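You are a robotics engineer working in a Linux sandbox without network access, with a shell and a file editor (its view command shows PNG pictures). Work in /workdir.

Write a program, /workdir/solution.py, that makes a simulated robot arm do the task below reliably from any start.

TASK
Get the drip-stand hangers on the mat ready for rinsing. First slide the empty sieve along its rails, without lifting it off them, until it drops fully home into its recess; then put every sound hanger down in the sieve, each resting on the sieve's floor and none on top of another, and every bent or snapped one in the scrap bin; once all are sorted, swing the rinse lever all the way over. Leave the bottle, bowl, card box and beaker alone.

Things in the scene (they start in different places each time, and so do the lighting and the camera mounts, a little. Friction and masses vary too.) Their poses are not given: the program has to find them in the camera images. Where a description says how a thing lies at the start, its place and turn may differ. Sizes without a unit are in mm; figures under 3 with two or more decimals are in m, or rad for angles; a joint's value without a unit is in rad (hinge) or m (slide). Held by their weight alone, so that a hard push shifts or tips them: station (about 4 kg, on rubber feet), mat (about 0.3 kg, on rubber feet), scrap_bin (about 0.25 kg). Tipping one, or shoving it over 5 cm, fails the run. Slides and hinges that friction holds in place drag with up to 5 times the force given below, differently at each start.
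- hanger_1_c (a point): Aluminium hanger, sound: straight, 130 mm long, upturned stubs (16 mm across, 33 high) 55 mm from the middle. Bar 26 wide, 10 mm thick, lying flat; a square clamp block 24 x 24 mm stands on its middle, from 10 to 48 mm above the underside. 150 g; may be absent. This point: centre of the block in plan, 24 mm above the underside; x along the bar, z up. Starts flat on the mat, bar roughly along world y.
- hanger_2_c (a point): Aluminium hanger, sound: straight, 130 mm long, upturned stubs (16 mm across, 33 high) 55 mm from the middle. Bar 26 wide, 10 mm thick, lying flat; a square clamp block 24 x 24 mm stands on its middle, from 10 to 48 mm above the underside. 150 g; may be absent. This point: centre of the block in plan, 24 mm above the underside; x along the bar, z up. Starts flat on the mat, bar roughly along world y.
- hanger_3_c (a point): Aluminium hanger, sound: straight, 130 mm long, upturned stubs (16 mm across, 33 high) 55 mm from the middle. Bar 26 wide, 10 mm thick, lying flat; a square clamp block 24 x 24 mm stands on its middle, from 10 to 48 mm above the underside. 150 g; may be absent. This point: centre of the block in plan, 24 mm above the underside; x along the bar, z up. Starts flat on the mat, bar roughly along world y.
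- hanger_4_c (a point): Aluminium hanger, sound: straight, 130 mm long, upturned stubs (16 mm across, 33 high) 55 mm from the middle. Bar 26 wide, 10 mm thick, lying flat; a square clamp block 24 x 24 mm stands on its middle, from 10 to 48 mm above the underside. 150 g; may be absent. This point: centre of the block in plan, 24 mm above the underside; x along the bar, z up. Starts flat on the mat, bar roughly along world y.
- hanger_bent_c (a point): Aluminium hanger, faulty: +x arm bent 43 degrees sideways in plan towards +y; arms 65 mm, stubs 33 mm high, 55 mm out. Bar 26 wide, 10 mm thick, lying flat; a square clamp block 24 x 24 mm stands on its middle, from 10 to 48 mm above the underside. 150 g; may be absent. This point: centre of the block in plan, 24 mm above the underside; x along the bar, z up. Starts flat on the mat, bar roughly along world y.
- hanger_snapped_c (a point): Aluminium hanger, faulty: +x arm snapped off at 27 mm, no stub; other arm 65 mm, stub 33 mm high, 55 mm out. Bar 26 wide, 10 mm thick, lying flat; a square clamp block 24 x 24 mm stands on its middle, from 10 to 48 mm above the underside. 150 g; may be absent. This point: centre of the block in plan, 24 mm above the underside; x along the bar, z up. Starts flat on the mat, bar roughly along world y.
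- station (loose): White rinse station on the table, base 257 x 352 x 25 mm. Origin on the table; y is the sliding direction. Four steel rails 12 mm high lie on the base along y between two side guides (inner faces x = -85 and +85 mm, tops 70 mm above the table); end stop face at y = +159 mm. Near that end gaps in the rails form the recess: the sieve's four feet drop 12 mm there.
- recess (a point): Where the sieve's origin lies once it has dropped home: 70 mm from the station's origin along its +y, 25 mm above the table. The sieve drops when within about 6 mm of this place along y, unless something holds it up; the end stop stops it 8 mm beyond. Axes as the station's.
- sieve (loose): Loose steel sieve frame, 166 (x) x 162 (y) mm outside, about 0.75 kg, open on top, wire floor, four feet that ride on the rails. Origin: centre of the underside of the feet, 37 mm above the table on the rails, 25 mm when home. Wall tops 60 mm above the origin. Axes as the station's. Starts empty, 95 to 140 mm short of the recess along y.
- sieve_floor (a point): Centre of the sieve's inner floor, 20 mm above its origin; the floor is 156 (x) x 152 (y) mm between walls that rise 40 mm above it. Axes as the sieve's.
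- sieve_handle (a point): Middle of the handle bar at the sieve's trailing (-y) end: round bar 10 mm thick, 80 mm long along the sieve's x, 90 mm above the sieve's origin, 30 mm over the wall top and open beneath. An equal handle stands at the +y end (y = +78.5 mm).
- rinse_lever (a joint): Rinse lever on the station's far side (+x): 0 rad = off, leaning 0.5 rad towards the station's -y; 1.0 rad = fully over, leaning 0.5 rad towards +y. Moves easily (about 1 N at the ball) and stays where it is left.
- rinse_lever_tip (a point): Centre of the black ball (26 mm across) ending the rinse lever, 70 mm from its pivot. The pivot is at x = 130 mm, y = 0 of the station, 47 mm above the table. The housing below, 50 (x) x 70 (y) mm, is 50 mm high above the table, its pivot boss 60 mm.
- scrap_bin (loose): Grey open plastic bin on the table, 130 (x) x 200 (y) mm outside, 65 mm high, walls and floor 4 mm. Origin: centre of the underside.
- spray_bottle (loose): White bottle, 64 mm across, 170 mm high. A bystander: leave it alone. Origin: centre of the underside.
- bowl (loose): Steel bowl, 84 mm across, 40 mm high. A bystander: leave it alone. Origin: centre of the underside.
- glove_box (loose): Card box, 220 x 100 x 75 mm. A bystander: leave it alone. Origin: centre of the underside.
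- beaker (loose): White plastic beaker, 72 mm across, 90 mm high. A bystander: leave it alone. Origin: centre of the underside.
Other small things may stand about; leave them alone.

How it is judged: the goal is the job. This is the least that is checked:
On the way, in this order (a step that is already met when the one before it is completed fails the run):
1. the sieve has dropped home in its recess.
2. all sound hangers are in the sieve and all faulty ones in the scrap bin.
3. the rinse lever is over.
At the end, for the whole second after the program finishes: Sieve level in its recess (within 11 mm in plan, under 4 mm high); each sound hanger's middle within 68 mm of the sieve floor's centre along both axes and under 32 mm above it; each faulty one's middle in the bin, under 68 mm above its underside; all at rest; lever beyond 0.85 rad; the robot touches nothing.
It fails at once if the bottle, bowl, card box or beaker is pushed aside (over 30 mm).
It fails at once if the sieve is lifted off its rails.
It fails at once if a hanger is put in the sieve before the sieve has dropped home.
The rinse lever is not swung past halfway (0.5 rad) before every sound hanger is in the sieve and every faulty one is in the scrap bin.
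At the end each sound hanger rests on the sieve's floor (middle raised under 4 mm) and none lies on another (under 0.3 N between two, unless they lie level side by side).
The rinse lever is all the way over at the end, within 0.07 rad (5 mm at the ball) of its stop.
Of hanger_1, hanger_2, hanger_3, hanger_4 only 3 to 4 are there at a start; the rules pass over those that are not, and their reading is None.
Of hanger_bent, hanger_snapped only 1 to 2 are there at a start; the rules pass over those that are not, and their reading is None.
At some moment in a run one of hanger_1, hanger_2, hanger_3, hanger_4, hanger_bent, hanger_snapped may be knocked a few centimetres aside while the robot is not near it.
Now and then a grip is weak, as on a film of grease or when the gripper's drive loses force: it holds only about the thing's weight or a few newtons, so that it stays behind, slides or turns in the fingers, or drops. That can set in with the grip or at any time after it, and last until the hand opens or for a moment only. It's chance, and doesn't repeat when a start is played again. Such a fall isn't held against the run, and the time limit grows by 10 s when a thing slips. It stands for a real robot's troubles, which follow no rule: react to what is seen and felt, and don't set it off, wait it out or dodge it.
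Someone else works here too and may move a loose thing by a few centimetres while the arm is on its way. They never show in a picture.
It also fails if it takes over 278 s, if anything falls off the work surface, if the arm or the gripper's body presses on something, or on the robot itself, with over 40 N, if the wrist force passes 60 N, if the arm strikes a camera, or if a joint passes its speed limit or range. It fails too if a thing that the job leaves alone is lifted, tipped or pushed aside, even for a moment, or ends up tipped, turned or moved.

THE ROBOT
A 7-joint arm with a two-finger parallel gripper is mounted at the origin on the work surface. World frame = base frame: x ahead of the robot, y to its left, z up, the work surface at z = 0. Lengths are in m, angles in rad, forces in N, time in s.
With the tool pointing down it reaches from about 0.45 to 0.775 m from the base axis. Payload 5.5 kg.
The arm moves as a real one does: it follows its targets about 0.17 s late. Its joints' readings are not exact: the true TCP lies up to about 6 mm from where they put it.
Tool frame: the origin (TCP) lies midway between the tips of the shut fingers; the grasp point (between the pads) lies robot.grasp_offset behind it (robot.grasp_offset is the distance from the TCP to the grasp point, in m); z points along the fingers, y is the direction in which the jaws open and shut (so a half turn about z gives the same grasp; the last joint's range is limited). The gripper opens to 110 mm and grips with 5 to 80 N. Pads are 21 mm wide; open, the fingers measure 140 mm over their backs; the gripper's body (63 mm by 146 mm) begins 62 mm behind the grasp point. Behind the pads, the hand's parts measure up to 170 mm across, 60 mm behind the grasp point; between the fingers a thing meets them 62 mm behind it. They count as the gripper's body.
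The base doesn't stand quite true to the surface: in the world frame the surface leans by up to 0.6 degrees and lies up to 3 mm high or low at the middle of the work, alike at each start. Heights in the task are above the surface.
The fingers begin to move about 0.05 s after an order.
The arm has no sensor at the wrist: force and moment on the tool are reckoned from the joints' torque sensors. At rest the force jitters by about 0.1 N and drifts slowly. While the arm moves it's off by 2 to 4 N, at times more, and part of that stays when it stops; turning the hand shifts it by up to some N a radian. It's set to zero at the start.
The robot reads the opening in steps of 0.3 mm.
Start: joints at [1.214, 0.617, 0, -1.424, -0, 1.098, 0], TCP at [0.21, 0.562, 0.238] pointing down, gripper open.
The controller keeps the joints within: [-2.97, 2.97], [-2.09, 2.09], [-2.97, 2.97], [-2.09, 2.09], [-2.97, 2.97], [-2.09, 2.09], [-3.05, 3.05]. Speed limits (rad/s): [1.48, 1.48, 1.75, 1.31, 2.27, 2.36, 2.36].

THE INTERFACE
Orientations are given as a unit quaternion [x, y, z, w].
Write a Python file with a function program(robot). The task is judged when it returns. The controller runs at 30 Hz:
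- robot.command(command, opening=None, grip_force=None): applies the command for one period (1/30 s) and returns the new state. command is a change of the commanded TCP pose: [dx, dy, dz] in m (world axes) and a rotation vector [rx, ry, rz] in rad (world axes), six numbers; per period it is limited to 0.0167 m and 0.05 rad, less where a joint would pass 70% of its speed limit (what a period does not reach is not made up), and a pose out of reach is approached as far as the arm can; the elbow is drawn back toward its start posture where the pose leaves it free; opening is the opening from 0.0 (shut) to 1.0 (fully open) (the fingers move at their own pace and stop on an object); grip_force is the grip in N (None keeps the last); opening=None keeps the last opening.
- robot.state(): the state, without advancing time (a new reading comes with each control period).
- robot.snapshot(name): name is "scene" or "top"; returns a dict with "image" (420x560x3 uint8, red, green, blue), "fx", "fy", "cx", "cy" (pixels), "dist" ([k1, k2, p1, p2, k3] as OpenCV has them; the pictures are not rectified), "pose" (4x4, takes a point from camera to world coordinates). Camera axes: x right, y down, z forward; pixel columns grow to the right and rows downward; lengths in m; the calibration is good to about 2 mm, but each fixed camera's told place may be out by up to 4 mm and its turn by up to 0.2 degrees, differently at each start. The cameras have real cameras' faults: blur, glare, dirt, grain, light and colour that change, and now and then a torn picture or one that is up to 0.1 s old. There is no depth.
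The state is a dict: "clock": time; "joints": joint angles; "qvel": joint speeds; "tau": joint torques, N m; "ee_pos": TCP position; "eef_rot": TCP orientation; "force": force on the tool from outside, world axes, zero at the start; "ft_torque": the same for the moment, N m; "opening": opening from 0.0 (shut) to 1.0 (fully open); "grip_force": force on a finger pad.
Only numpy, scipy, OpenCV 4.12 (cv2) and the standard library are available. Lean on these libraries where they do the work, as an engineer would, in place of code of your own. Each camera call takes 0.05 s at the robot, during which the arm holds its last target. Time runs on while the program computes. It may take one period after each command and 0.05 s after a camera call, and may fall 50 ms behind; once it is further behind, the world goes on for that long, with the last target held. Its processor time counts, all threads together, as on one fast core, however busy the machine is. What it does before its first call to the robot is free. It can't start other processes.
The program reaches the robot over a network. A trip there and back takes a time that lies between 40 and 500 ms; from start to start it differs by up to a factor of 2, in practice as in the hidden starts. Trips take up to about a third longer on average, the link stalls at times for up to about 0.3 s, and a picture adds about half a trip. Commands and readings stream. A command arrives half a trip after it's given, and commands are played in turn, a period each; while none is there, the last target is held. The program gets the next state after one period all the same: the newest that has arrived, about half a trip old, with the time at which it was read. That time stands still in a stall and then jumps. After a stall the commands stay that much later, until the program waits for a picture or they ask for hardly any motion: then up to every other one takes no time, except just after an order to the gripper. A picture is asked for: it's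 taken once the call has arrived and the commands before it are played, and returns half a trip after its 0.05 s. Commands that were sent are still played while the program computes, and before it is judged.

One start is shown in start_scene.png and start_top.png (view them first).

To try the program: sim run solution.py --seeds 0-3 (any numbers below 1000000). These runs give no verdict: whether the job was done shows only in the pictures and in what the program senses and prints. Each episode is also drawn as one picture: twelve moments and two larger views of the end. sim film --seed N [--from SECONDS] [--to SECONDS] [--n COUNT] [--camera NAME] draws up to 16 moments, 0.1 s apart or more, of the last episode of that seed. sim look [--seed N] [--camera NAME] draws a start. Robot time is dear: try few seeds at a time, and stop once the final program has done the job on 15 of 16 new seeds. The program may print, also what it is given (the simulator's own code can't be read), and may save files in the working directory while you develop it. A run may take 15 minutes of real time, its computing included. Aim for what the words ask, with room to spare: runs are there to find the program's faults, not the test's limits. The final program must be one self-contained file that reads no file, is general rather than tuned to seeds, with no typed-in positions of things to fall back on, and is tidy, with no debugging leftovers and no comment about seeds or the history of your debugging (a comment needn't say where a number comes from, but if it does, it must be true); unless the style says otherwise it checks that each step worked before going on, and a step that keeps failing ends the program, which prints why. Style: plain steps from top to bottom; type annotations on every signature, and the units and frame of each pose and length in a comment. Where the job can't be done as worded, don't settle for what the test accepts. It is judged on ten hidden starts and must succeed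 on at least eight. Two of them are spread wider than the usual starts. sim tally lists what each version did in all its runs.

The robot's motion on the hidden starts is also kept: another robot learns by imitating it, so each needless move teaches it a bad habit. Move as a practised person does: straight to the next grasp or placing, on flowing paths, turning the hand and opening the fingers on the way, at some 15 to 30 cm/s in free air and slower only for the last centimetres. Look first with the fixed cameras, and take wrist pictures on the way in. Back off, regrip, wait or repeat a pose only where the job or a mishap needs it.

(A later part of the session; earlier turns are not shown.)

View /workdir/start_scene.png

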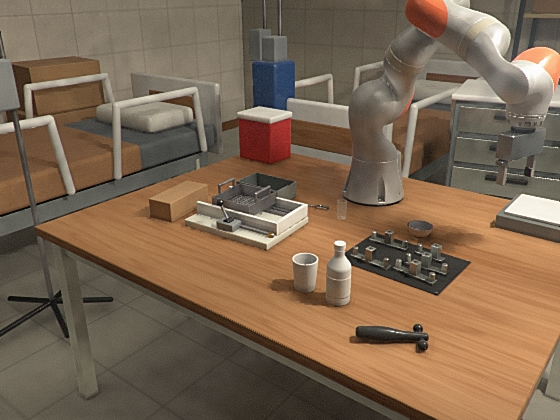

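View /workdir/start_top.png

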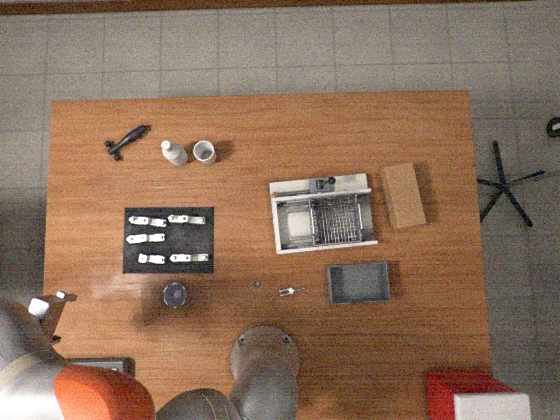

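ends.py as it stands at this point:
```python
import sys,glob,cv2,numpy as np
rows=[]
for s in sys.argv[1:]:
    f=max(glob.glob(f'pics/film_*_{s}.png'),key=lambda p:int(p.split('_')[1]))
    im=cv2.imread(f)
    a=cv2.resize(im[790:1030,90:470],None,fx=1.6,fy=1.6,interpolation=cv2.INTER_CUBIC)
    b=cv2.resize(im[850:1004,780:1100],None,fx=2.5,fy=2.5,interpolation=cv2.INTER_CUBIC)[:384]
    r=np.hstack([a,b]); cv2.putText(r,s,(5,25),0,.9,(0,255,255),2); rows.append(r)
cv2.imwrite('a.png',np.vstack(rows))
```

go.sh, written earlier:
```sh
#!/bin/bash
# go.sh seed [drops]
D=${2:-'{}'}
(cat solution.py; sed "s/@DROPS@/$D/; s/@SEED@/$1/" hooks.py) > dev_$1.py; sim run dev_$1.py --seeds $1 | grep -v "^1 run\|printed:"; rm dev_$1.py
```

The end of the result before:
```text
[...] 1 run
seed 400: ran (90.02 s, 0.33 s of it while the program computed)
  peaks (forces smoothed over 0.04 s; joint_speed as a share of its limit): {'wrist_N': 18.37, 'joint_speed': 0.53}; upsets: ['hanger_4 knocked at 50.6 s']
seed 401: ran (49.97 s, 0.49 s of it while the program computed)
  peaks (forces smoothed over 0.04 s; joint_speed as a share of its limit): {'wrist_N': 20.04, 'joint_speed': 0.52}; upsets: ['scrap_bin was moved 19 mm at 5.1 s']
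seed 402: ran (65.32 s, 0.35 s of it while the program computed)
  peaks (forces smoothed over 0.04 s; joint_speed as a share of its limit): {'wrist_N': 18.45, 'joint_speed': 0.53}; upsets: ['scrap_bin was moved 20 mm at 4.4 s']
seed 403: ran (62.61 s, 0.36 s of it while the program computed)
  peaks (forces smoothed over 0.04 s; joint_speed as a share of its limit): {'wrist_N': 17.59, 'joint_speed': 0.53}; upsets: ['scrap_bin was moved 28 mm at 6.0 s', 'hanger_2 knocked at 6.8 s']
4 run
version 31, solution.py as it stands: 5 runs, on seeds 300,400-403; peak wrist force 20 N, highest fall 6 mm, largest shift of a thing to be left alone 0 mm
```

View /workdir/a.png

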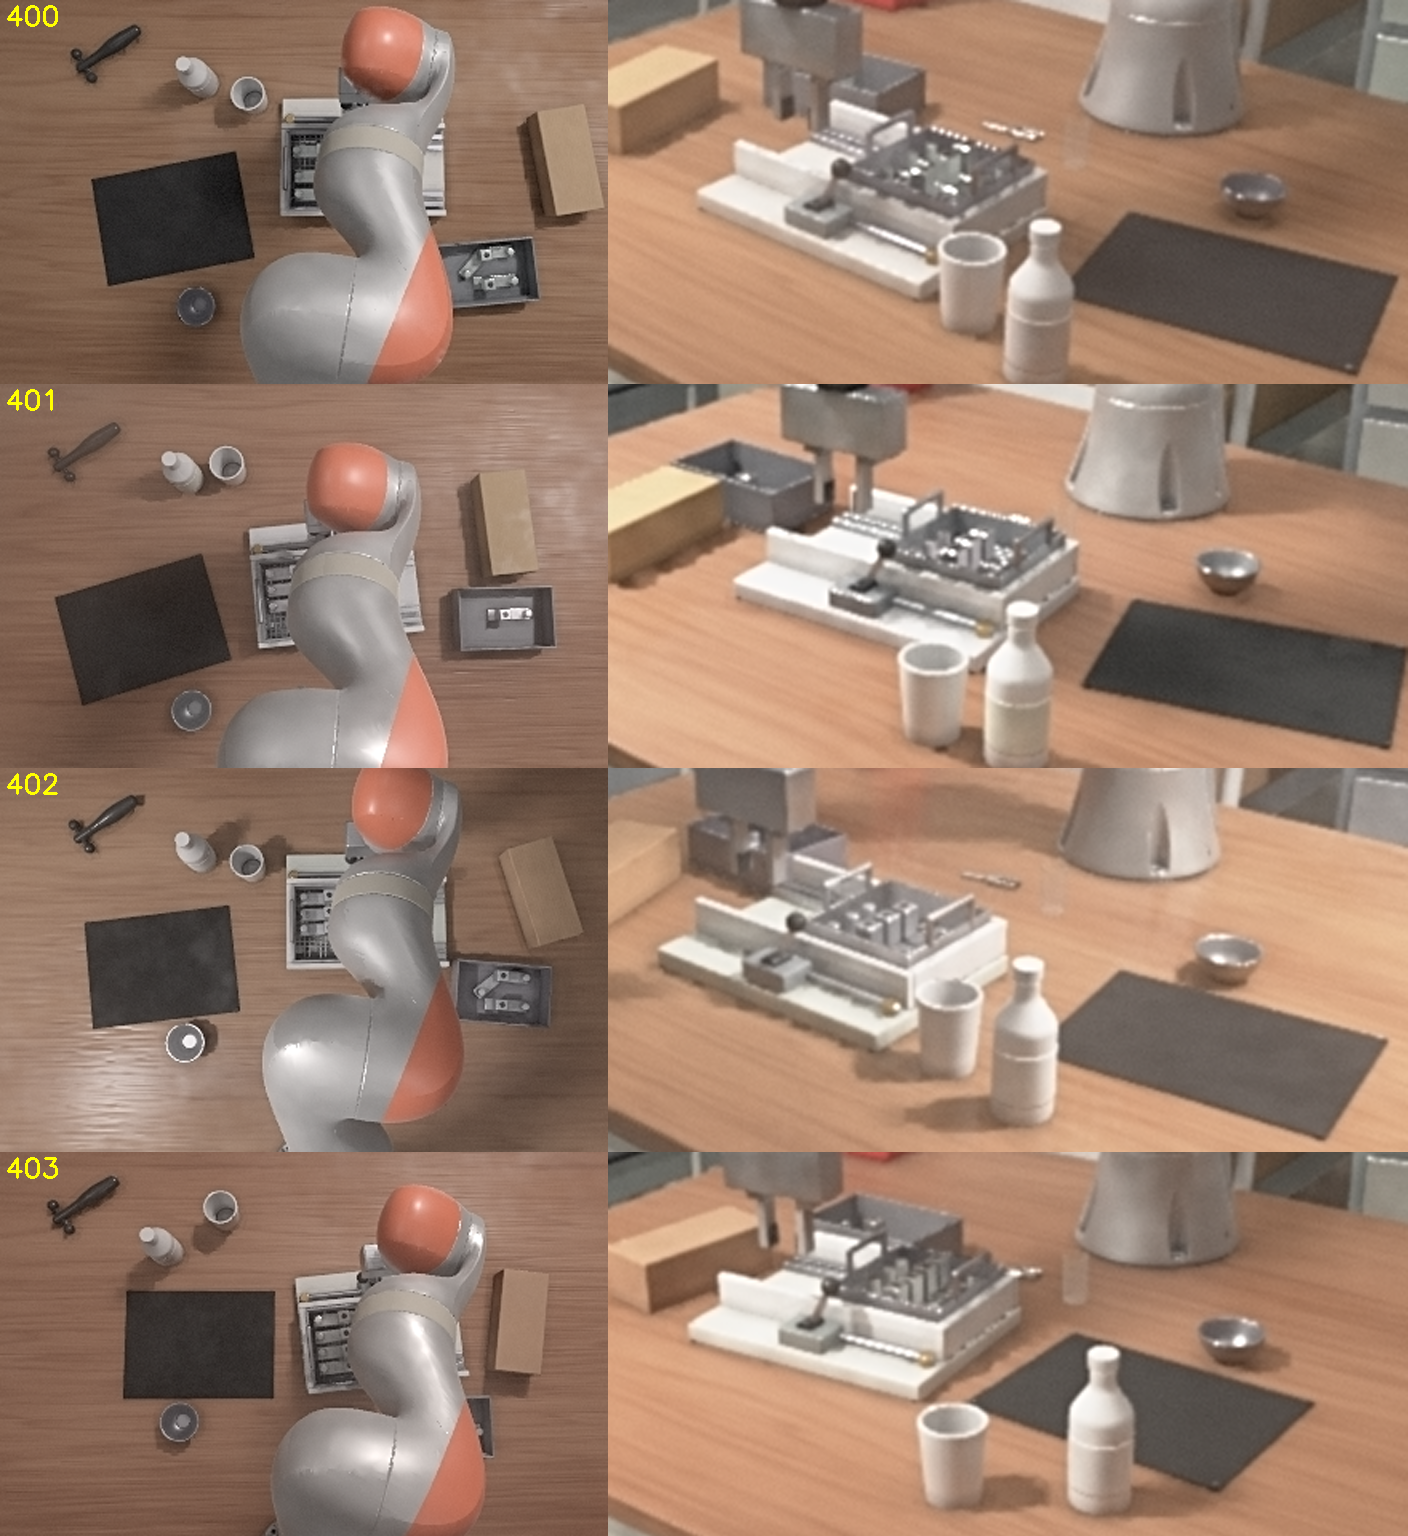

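```bash
cd /workdir && sim film --seed 400 --from 48 --to 86 --n 16 --camera top; sim film --seed 400 --from 77 --to 90 --n 4 --camera scene;  sim film --seed 400 --from 50 --to 77 --n 4 --camera top
```

```text
picture: /workdir/pics/part_8_400.png
picture: /workdir/pics/part_9_400.png
picture: /workdir/pics/part_10_400.png
```

View /workdir/pics/part_8_400.png

```bash
cd /workdir && python3 -c "
import cv2,numpy as np
R=[]
for n,(x,y) in ((10,(250,160)),(9,(240,195))):
    im=cv2.imread(f'pics/part_{n}_400.png')
    R.append(np.hstack([cv2.resize(im[r*450+y:r*450+y+90,c*600+x:c*600+x+90],None,fx=4.2,fy=4.2,interpolation=cv2.INTER_CUBIC) for r in (0,1) for c in (0,1)]))
cv2.imwrite('a.png',np.vstack(R))"
```

View /workdir/a.png

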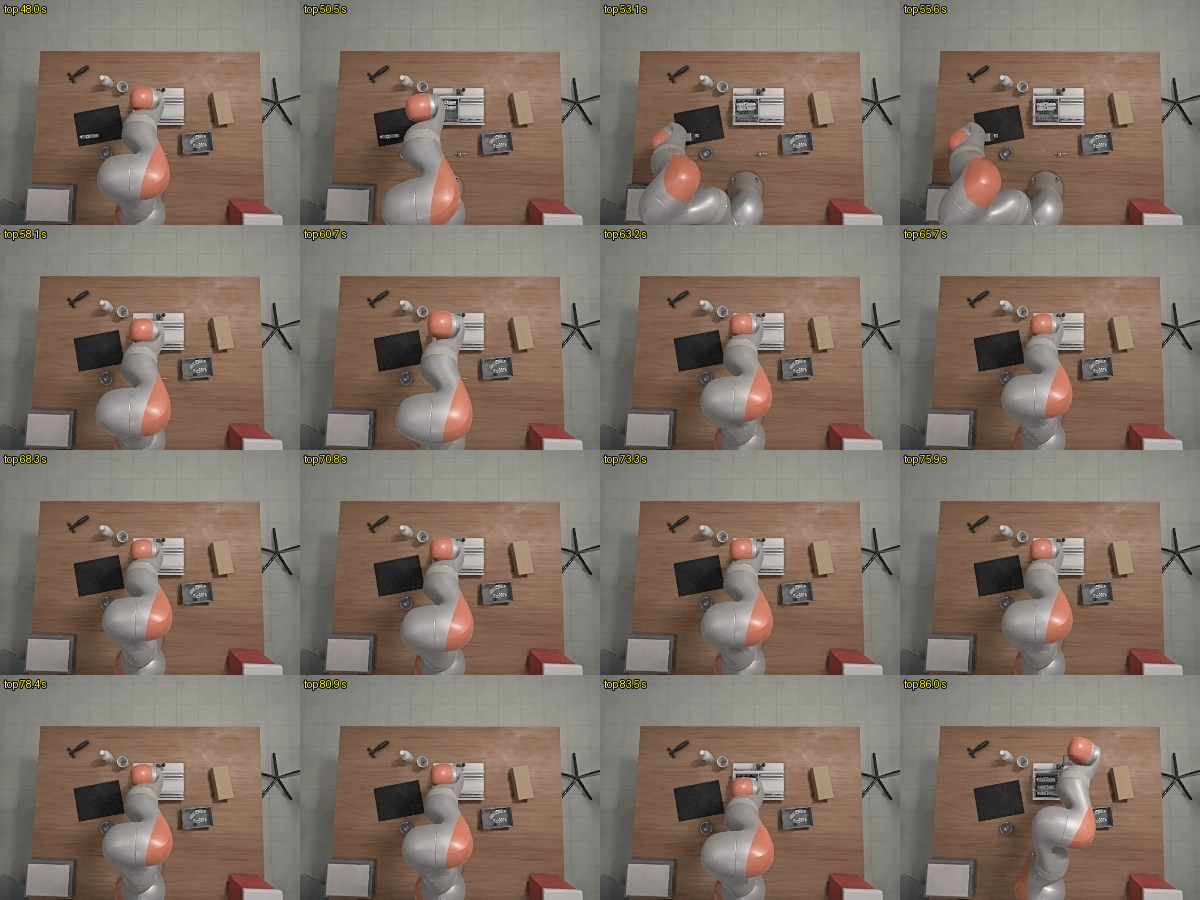

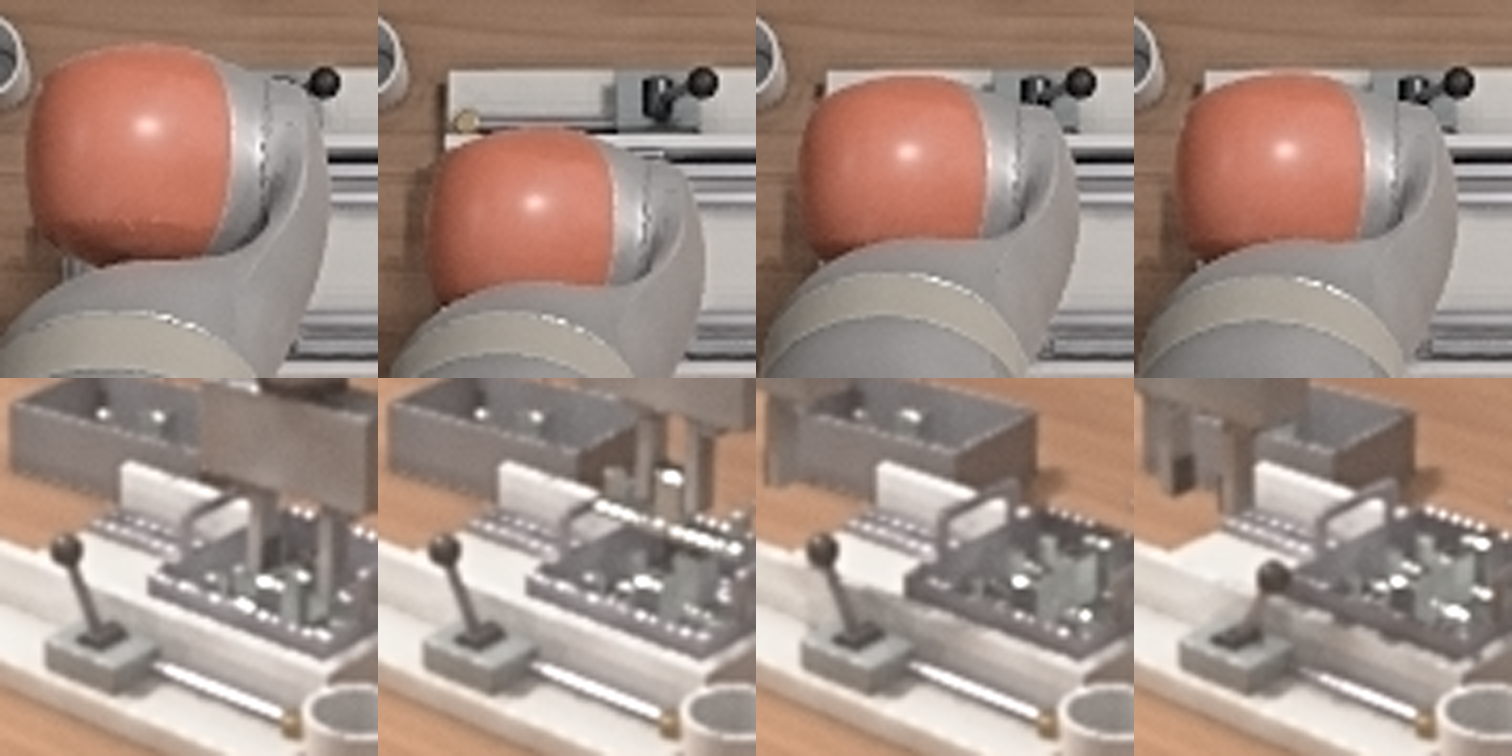

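```bash
cd /workdir && sim film --seed 400 --from 53 --to 86 --n 2 --camera top; cp $(ls -t pics/part_*_400.png|head -1) b.png; ./go.sh 400; python3 -c "
import cv2,numpy as np
im=cv2.imread('b.png');print(im.shape)
h=im.shape[1]//2; k=h/600
cv2.imwrite('a.png',np.hstack([cv2.resize(im[int(160*k):int(260*k),c*h+int(250*k):c*h+int(350*k)],(600,600),interpolation=cv2.INTER_CUBIC) for c in (0,1)]))"
```

View /workdir/a.png

```text
picture: /workdir/pics/part_11_400.png
seed 400: ran (64.33 s, 0.15 s of it while the program computed)
  peaks (forces smoothed over 0.04 s; joint_speed as a share of its limit): {'wrist_N': 18.22, 'joint_speed': 0.53}; upsets: ['hanger_4 knocked at 50.4 s']
    7.4 push felt -8.5
    16.4 bin shift [0. 0. 0.] view 0.66
    18.7 sn(483,436,102) -> bin early 4.6 tilt 0.00
    27.9 bin shift [0. 0. 0.] view 0.66
    30.1 be(438,269,109) -> bin early 2.9 tilt 0.00
    39.6 so(514,280,105) -> sieve early 2.1 tilt 0.00 x=51 drift 0.0
    48.6 so(411,418,110) -> sieve early 2.9 tilt 0.00 x=19 drift 1.8
    57.8 so(354,396,96) -> sieve early 3.0 tilt 0.00 x=-22 drift -5.1
    62.1 push felt 20.1
seed 400 drawn, picture: /workdir/pics/film_65_400.png
(450, 1200, 3)
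```

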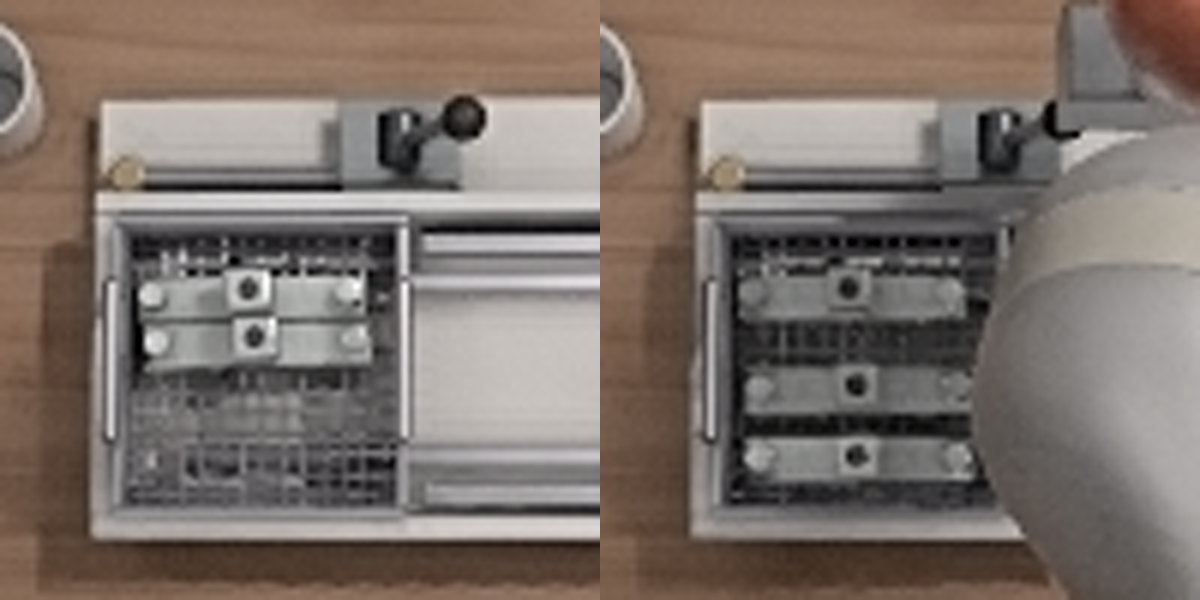

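```bash
cd /workdir && sim run solution.py --seeds 404-407 | grep -v drawn; sim tally | tail -2; python3 ends.py 404 405 406 407
```

View /workdir/a.png

```text
seed 404: ran (66.33 s, 0.24 s of it while the program computed)
  peaks (forces smoothed over 0.04 s; joint_speed as a share of its limit): {'wrist_N': 19.56, 'joint_speed': 0.5}; upsets: ['scrap_bin was moved 27 mm at 4.7 s', 'hanger_3 knocked at 53.6 s']
seed 405: ran (70.89 s, 0.29 s of it while the program computed)
  peaks (forces smoothed over 0.04 s; joint_speed as a share of its limit): {'wrist_N': 17.18, 'joint_speed': 0.53}; upsets: ['hanger_bent knocked at 49.7 s']
seed 406: ran (54.7 s, 0.38 s of it while the program computed)
  peaks (forces smoothed over 0.04 s; joint_speed as a share of its limit): {'wrist_N': 19.0, 'joint_speed': 0.53}; upsets: ['hanger_bent knocked at 21.9 s']
seed 407: ran (120.49 s, 0.34 s of it while the program computed)
  peaks (forces smoothed over 0.04 s; joint_speed as a share of its limit): {'wrist_N': 17.05, 'joint_speed': 0.53}; upsets: ['hanger_4 knocked at 45.8 s']
4 run
version 31, solution.py as it stands: 9 runs, on seeds 300,400-407; peak wrist force 20 N, highest fall 6 mm, largest shift of a thing to be left alone 0 mm
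version 32, dev_400.py: 1 runs, on seeds 400; peak wrist force 18 N, highest fall 4 mm, largest shift of a thing to be left alone 0 mm
```

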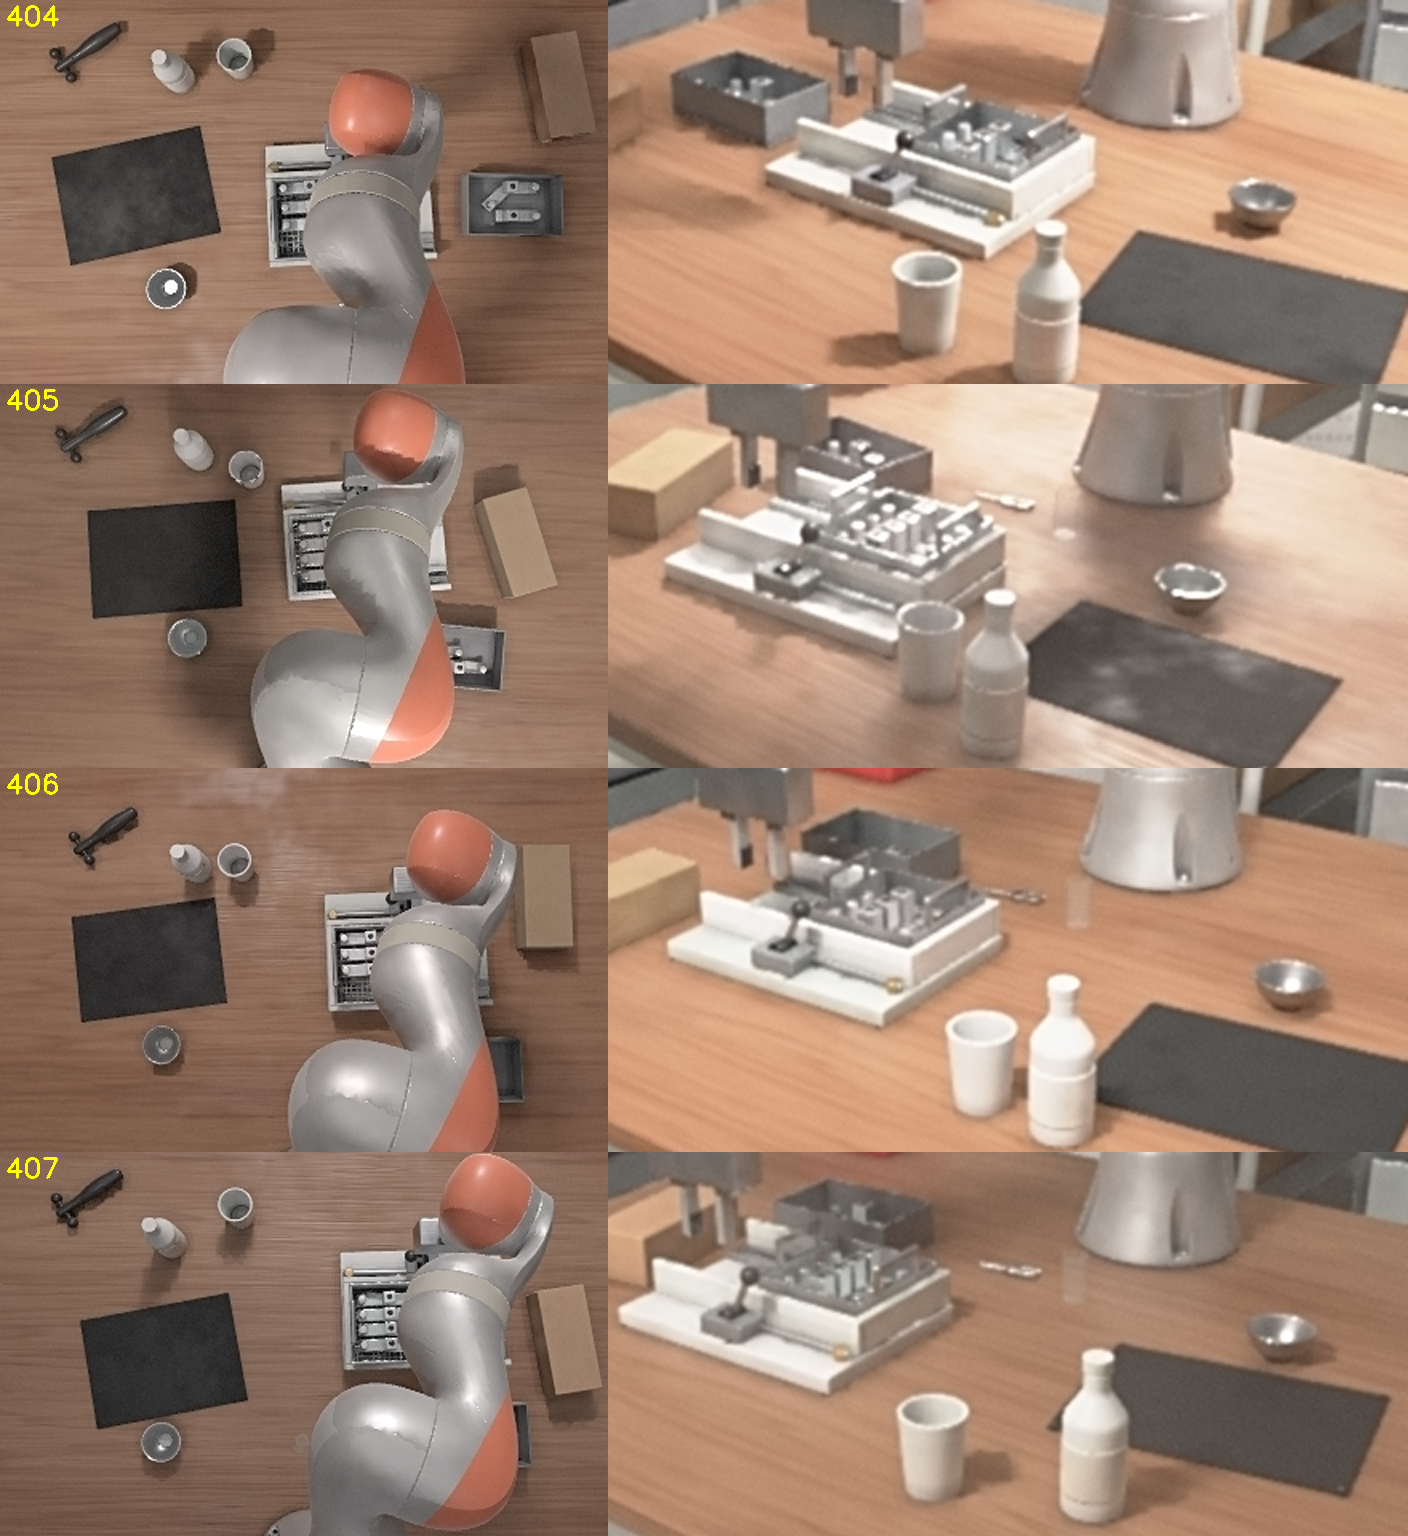

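```bash
cd /workdir && sim film --seed 407 --from 44 --to 116 --n 16 --camera top; cp $(ls -t pics/part_*_407.png|head -1) a.png; sim film --seed 406 --from 24 --to 42 --n 2 --camera top; cp $(ls -t pics/part_*_406.png|head -1) b.png
```

View /workdir/a.png

View /workdir/b.png

```text
picture: /workdir/pics/part_12_407.png
picture: /workdir/pics/part_13_406.png
```

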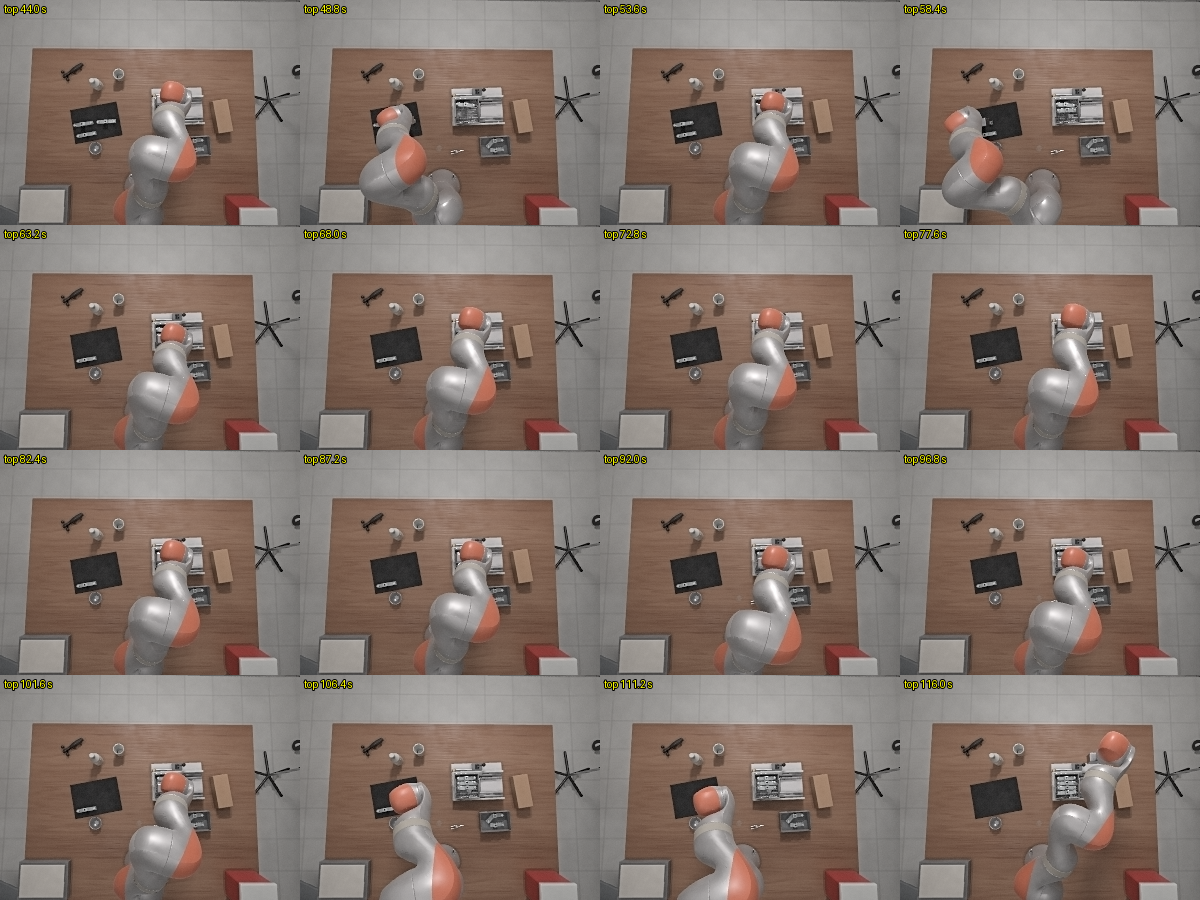

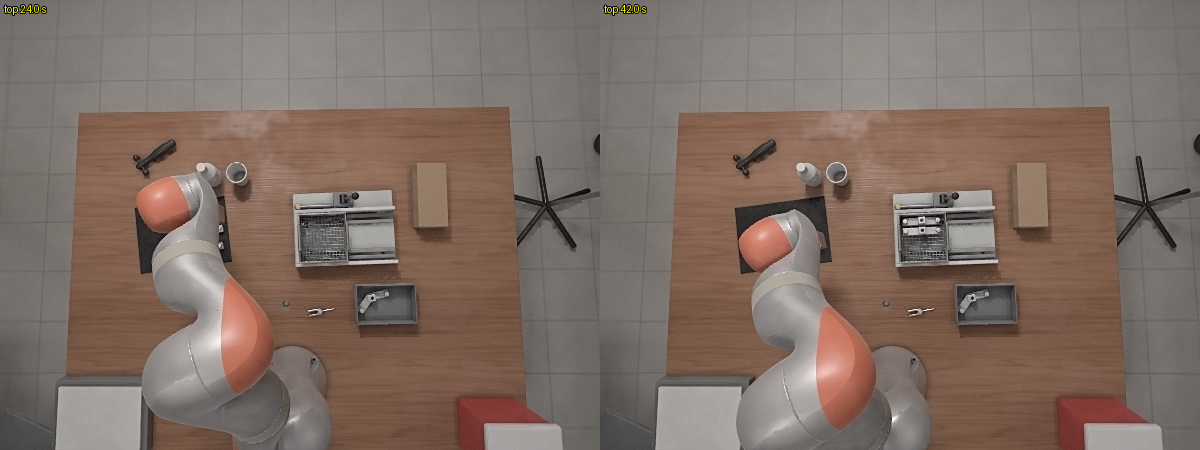

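```bash
cd /workdir && sim run solution.py --seeds 408-411 | grep -v drawn; sim tally | tail -2|head -1; python3 ends.py 408 409 410 411
```

View /workdir/a.png

```text
seed 408: ran (76.37 s, 0.33 s of it while the program computed)
  peaks (forces smoothed over 0.04 s; joint_speed as a share of its limit): {'wrist_N': 18.38, 'joint_speed': 0.53}; upsets: ['scrap_bin was moved 26 mm at 4.5 s', 'hanger_3 knocked at 29.9 s']
seed 409: ran (62.63 s, 0.35 s of it while the program computed)
  peaks (forces smoothed over 0.04 s; joint_speed as a share of its limit): {'wrist_N': 20.39, 'joint_speed': 0.53}
seed 410: ran (61.38 s, 0.28 s of it while the program computed)
  peaks (forces smoothed over 0.04 s; joint_speed as a share of its limit): {'wrist_N': 18.15, 'joint_speed': 0.52}; upsets: ['hanger_1 knocked at 49.5 s']
seed 411: ran (64.59 s, 0.41 s of it while the program computed)
  peaks (forces smoothed over 0.04 s; joint_speed as a share of its limit): {'wrist_N': 17.05, 'joint_speed': 0.53}; upsets: ['hanger_3 knocked at 12.9 s', 'scrap_bin was moved 29 mm at 18.1 s']
4 run
version 31, solution.py as it stands: 13 runs, on seeds 300,400-411; peak wrist force 20 N, highest fall 6 mm, largest shift of a thing to be left alone 0 mm
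```

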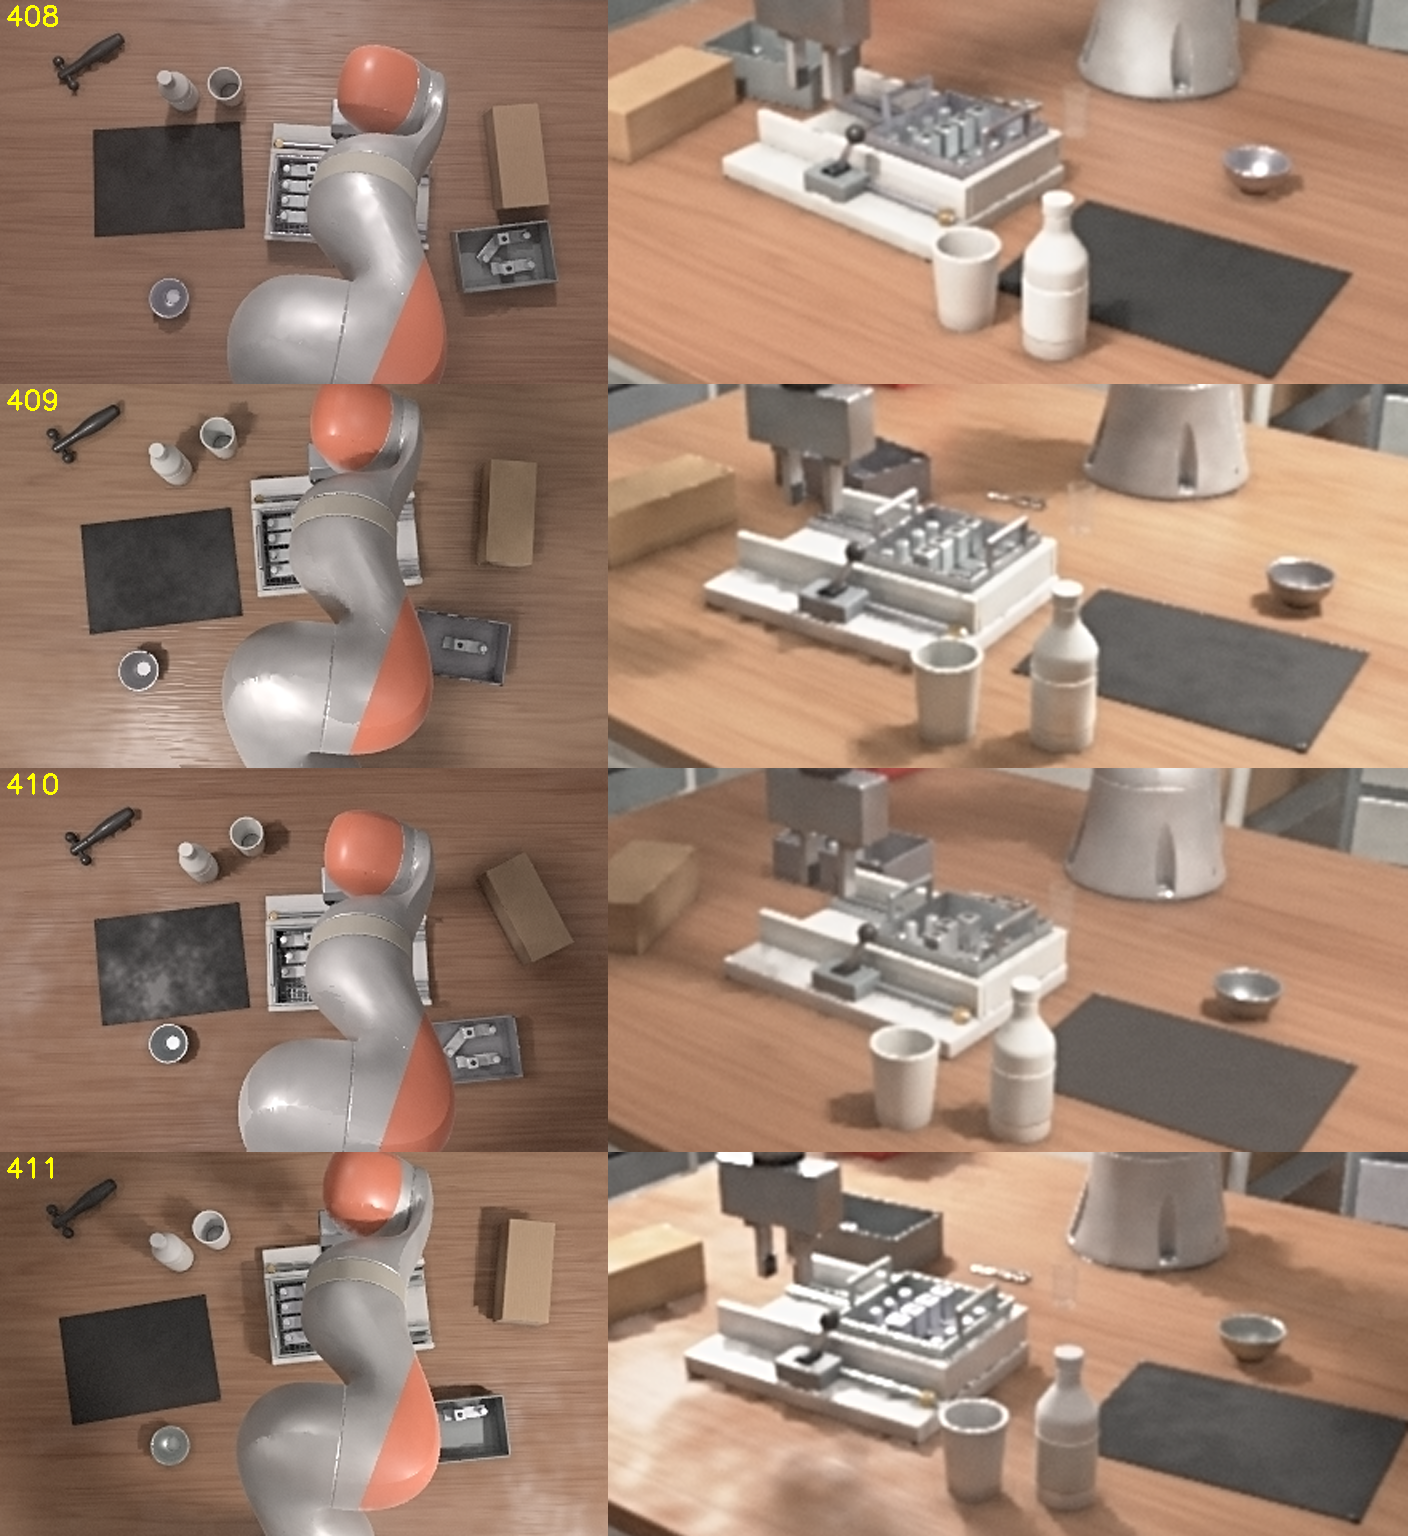

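```bash
cd /workdir && sim run solution.py --seeds 412-415 | grep -v drawn; sim tally | tail -12; python3 ends.py 412 413 414 415
```

View /workdir/a.png

```text
seed 412: ran (69.5 s, 0.24 s of it while the program computed)
  peaks (forces smoothed over 0.04 s; joint_speed as a share of its limit): {'wrist_N': 18.37, 'joint_speed': 0.47}; upsets: ['hanger_snapped knocked at 19.6 s']
seed 413: ran (48.84 s, 0.16 s of it while the program computed)
  peaks (forces smoothed over 0.04 s; joint_speed as a share of its limit): {'wrist_N': 17.7, 'joint_speed': 0.51}; upsets: ['scrap_bin was moved 29 mm at 4.9 s']
seed 414: ran (63.69 s, 0.35 s of it while the program computed)
  peaks (forces smoothed over 0.04 s; joint_speed as a share of its limit): {'wrist_N': 17.26, 'joint_speed': 0.53}; upsets: ['hanger_2 knocked at 42.0 s']
seed 415: ran (64.98 s, 0.23 s of it while the program computed)
  peaks (forces smoothed over 0.04 s; joint_speed as a share of its limit): {'wrist_N': 17.29, 'joint_speed': 0.53}; upsets: ['hanger_snapped knocked at 30.9 s']
4 run
version 21, dev_8.py: 1 runs, on seeds 8; peak wrist force 53 N, highest fall 77 mm, largest shift of a thing to be left alone 0 mm
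version 22, dev_101.py: 1 runs, on seeds 101; peak wrist force 17 N, highest fall 4 mm, largest shift of a thing to be left alone 0 mm
version 23, dev_102.py: 1 runs, on seeds 102; peak wrist force 17 N, highest fall 2 mm, largest shift of a thing to be left alone 0 mm
version 24, dev_103.py: 1 runs, on seeds 103; peak wrist force 24 N, highest fall 5 mm, largest shift of a thing to be left alone 0 mm
version 25, solution.py: 4 runs, on seeds 200-203; peak wrist force 22 N, highest fall 5 mm, largest shift of a thing to be left alone 13 mm
version 26, dev_203.py: 1 runs, on seeds 203; peak wrist force 70 N, highest fall 4 mm, largest shift of a thing to be left alone 0 mm
version 27, dev_203.py: 1 runs, on seeds 203; peak wrist force 29 N, highest fall 2 mm, largest shift of a thing to be left alone 0 mm
version 28, dev_102.py: 1 runs, on seeds 102; peak wrist force 17 N, highest fall 5 mm, largest shift of a thing to be left alone 0 mm
version 29, solution.py: 4 runs, on seeds 300-303; peak wrist force 63 N, highest fall 6 mm, largest shift of a thing to be left alone 0 mm
version 30, dev_300.py: 1 runs, on seeds 300; peak wrist force 63 N, highest fall 6 mm, largest shift of a thing to be left alone 0 mm
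version 31, solution.py as it stands: 17 runs, on seeds 300,400-415; peak wrist force 20 N, highest fall 6 mm, largest shift of a thing to be left alone 0 mm
version 32, dev_400.py: 1 runs, on seeds 400; peak wrist force 18 N, highest fall 4 mm, largest shift of a thing to be left alone 0 mm
```

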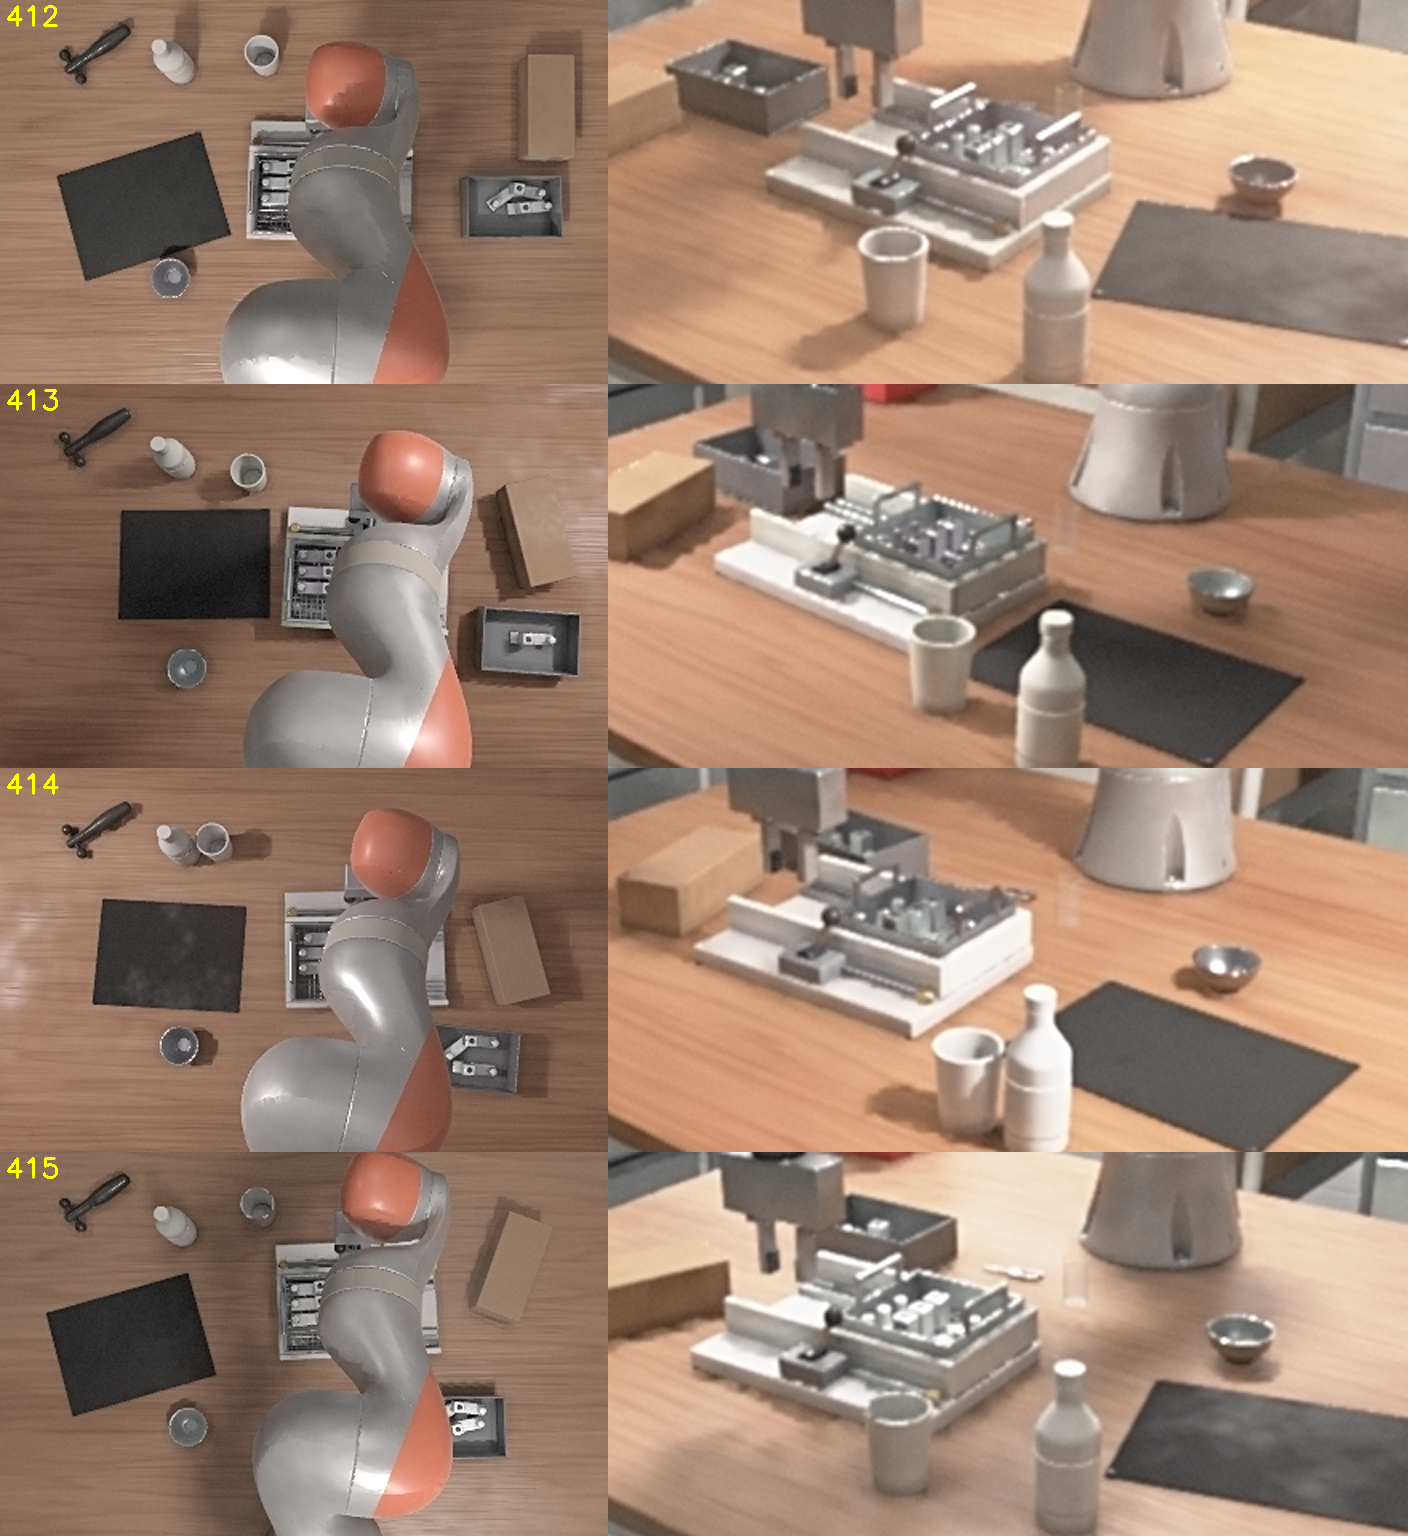

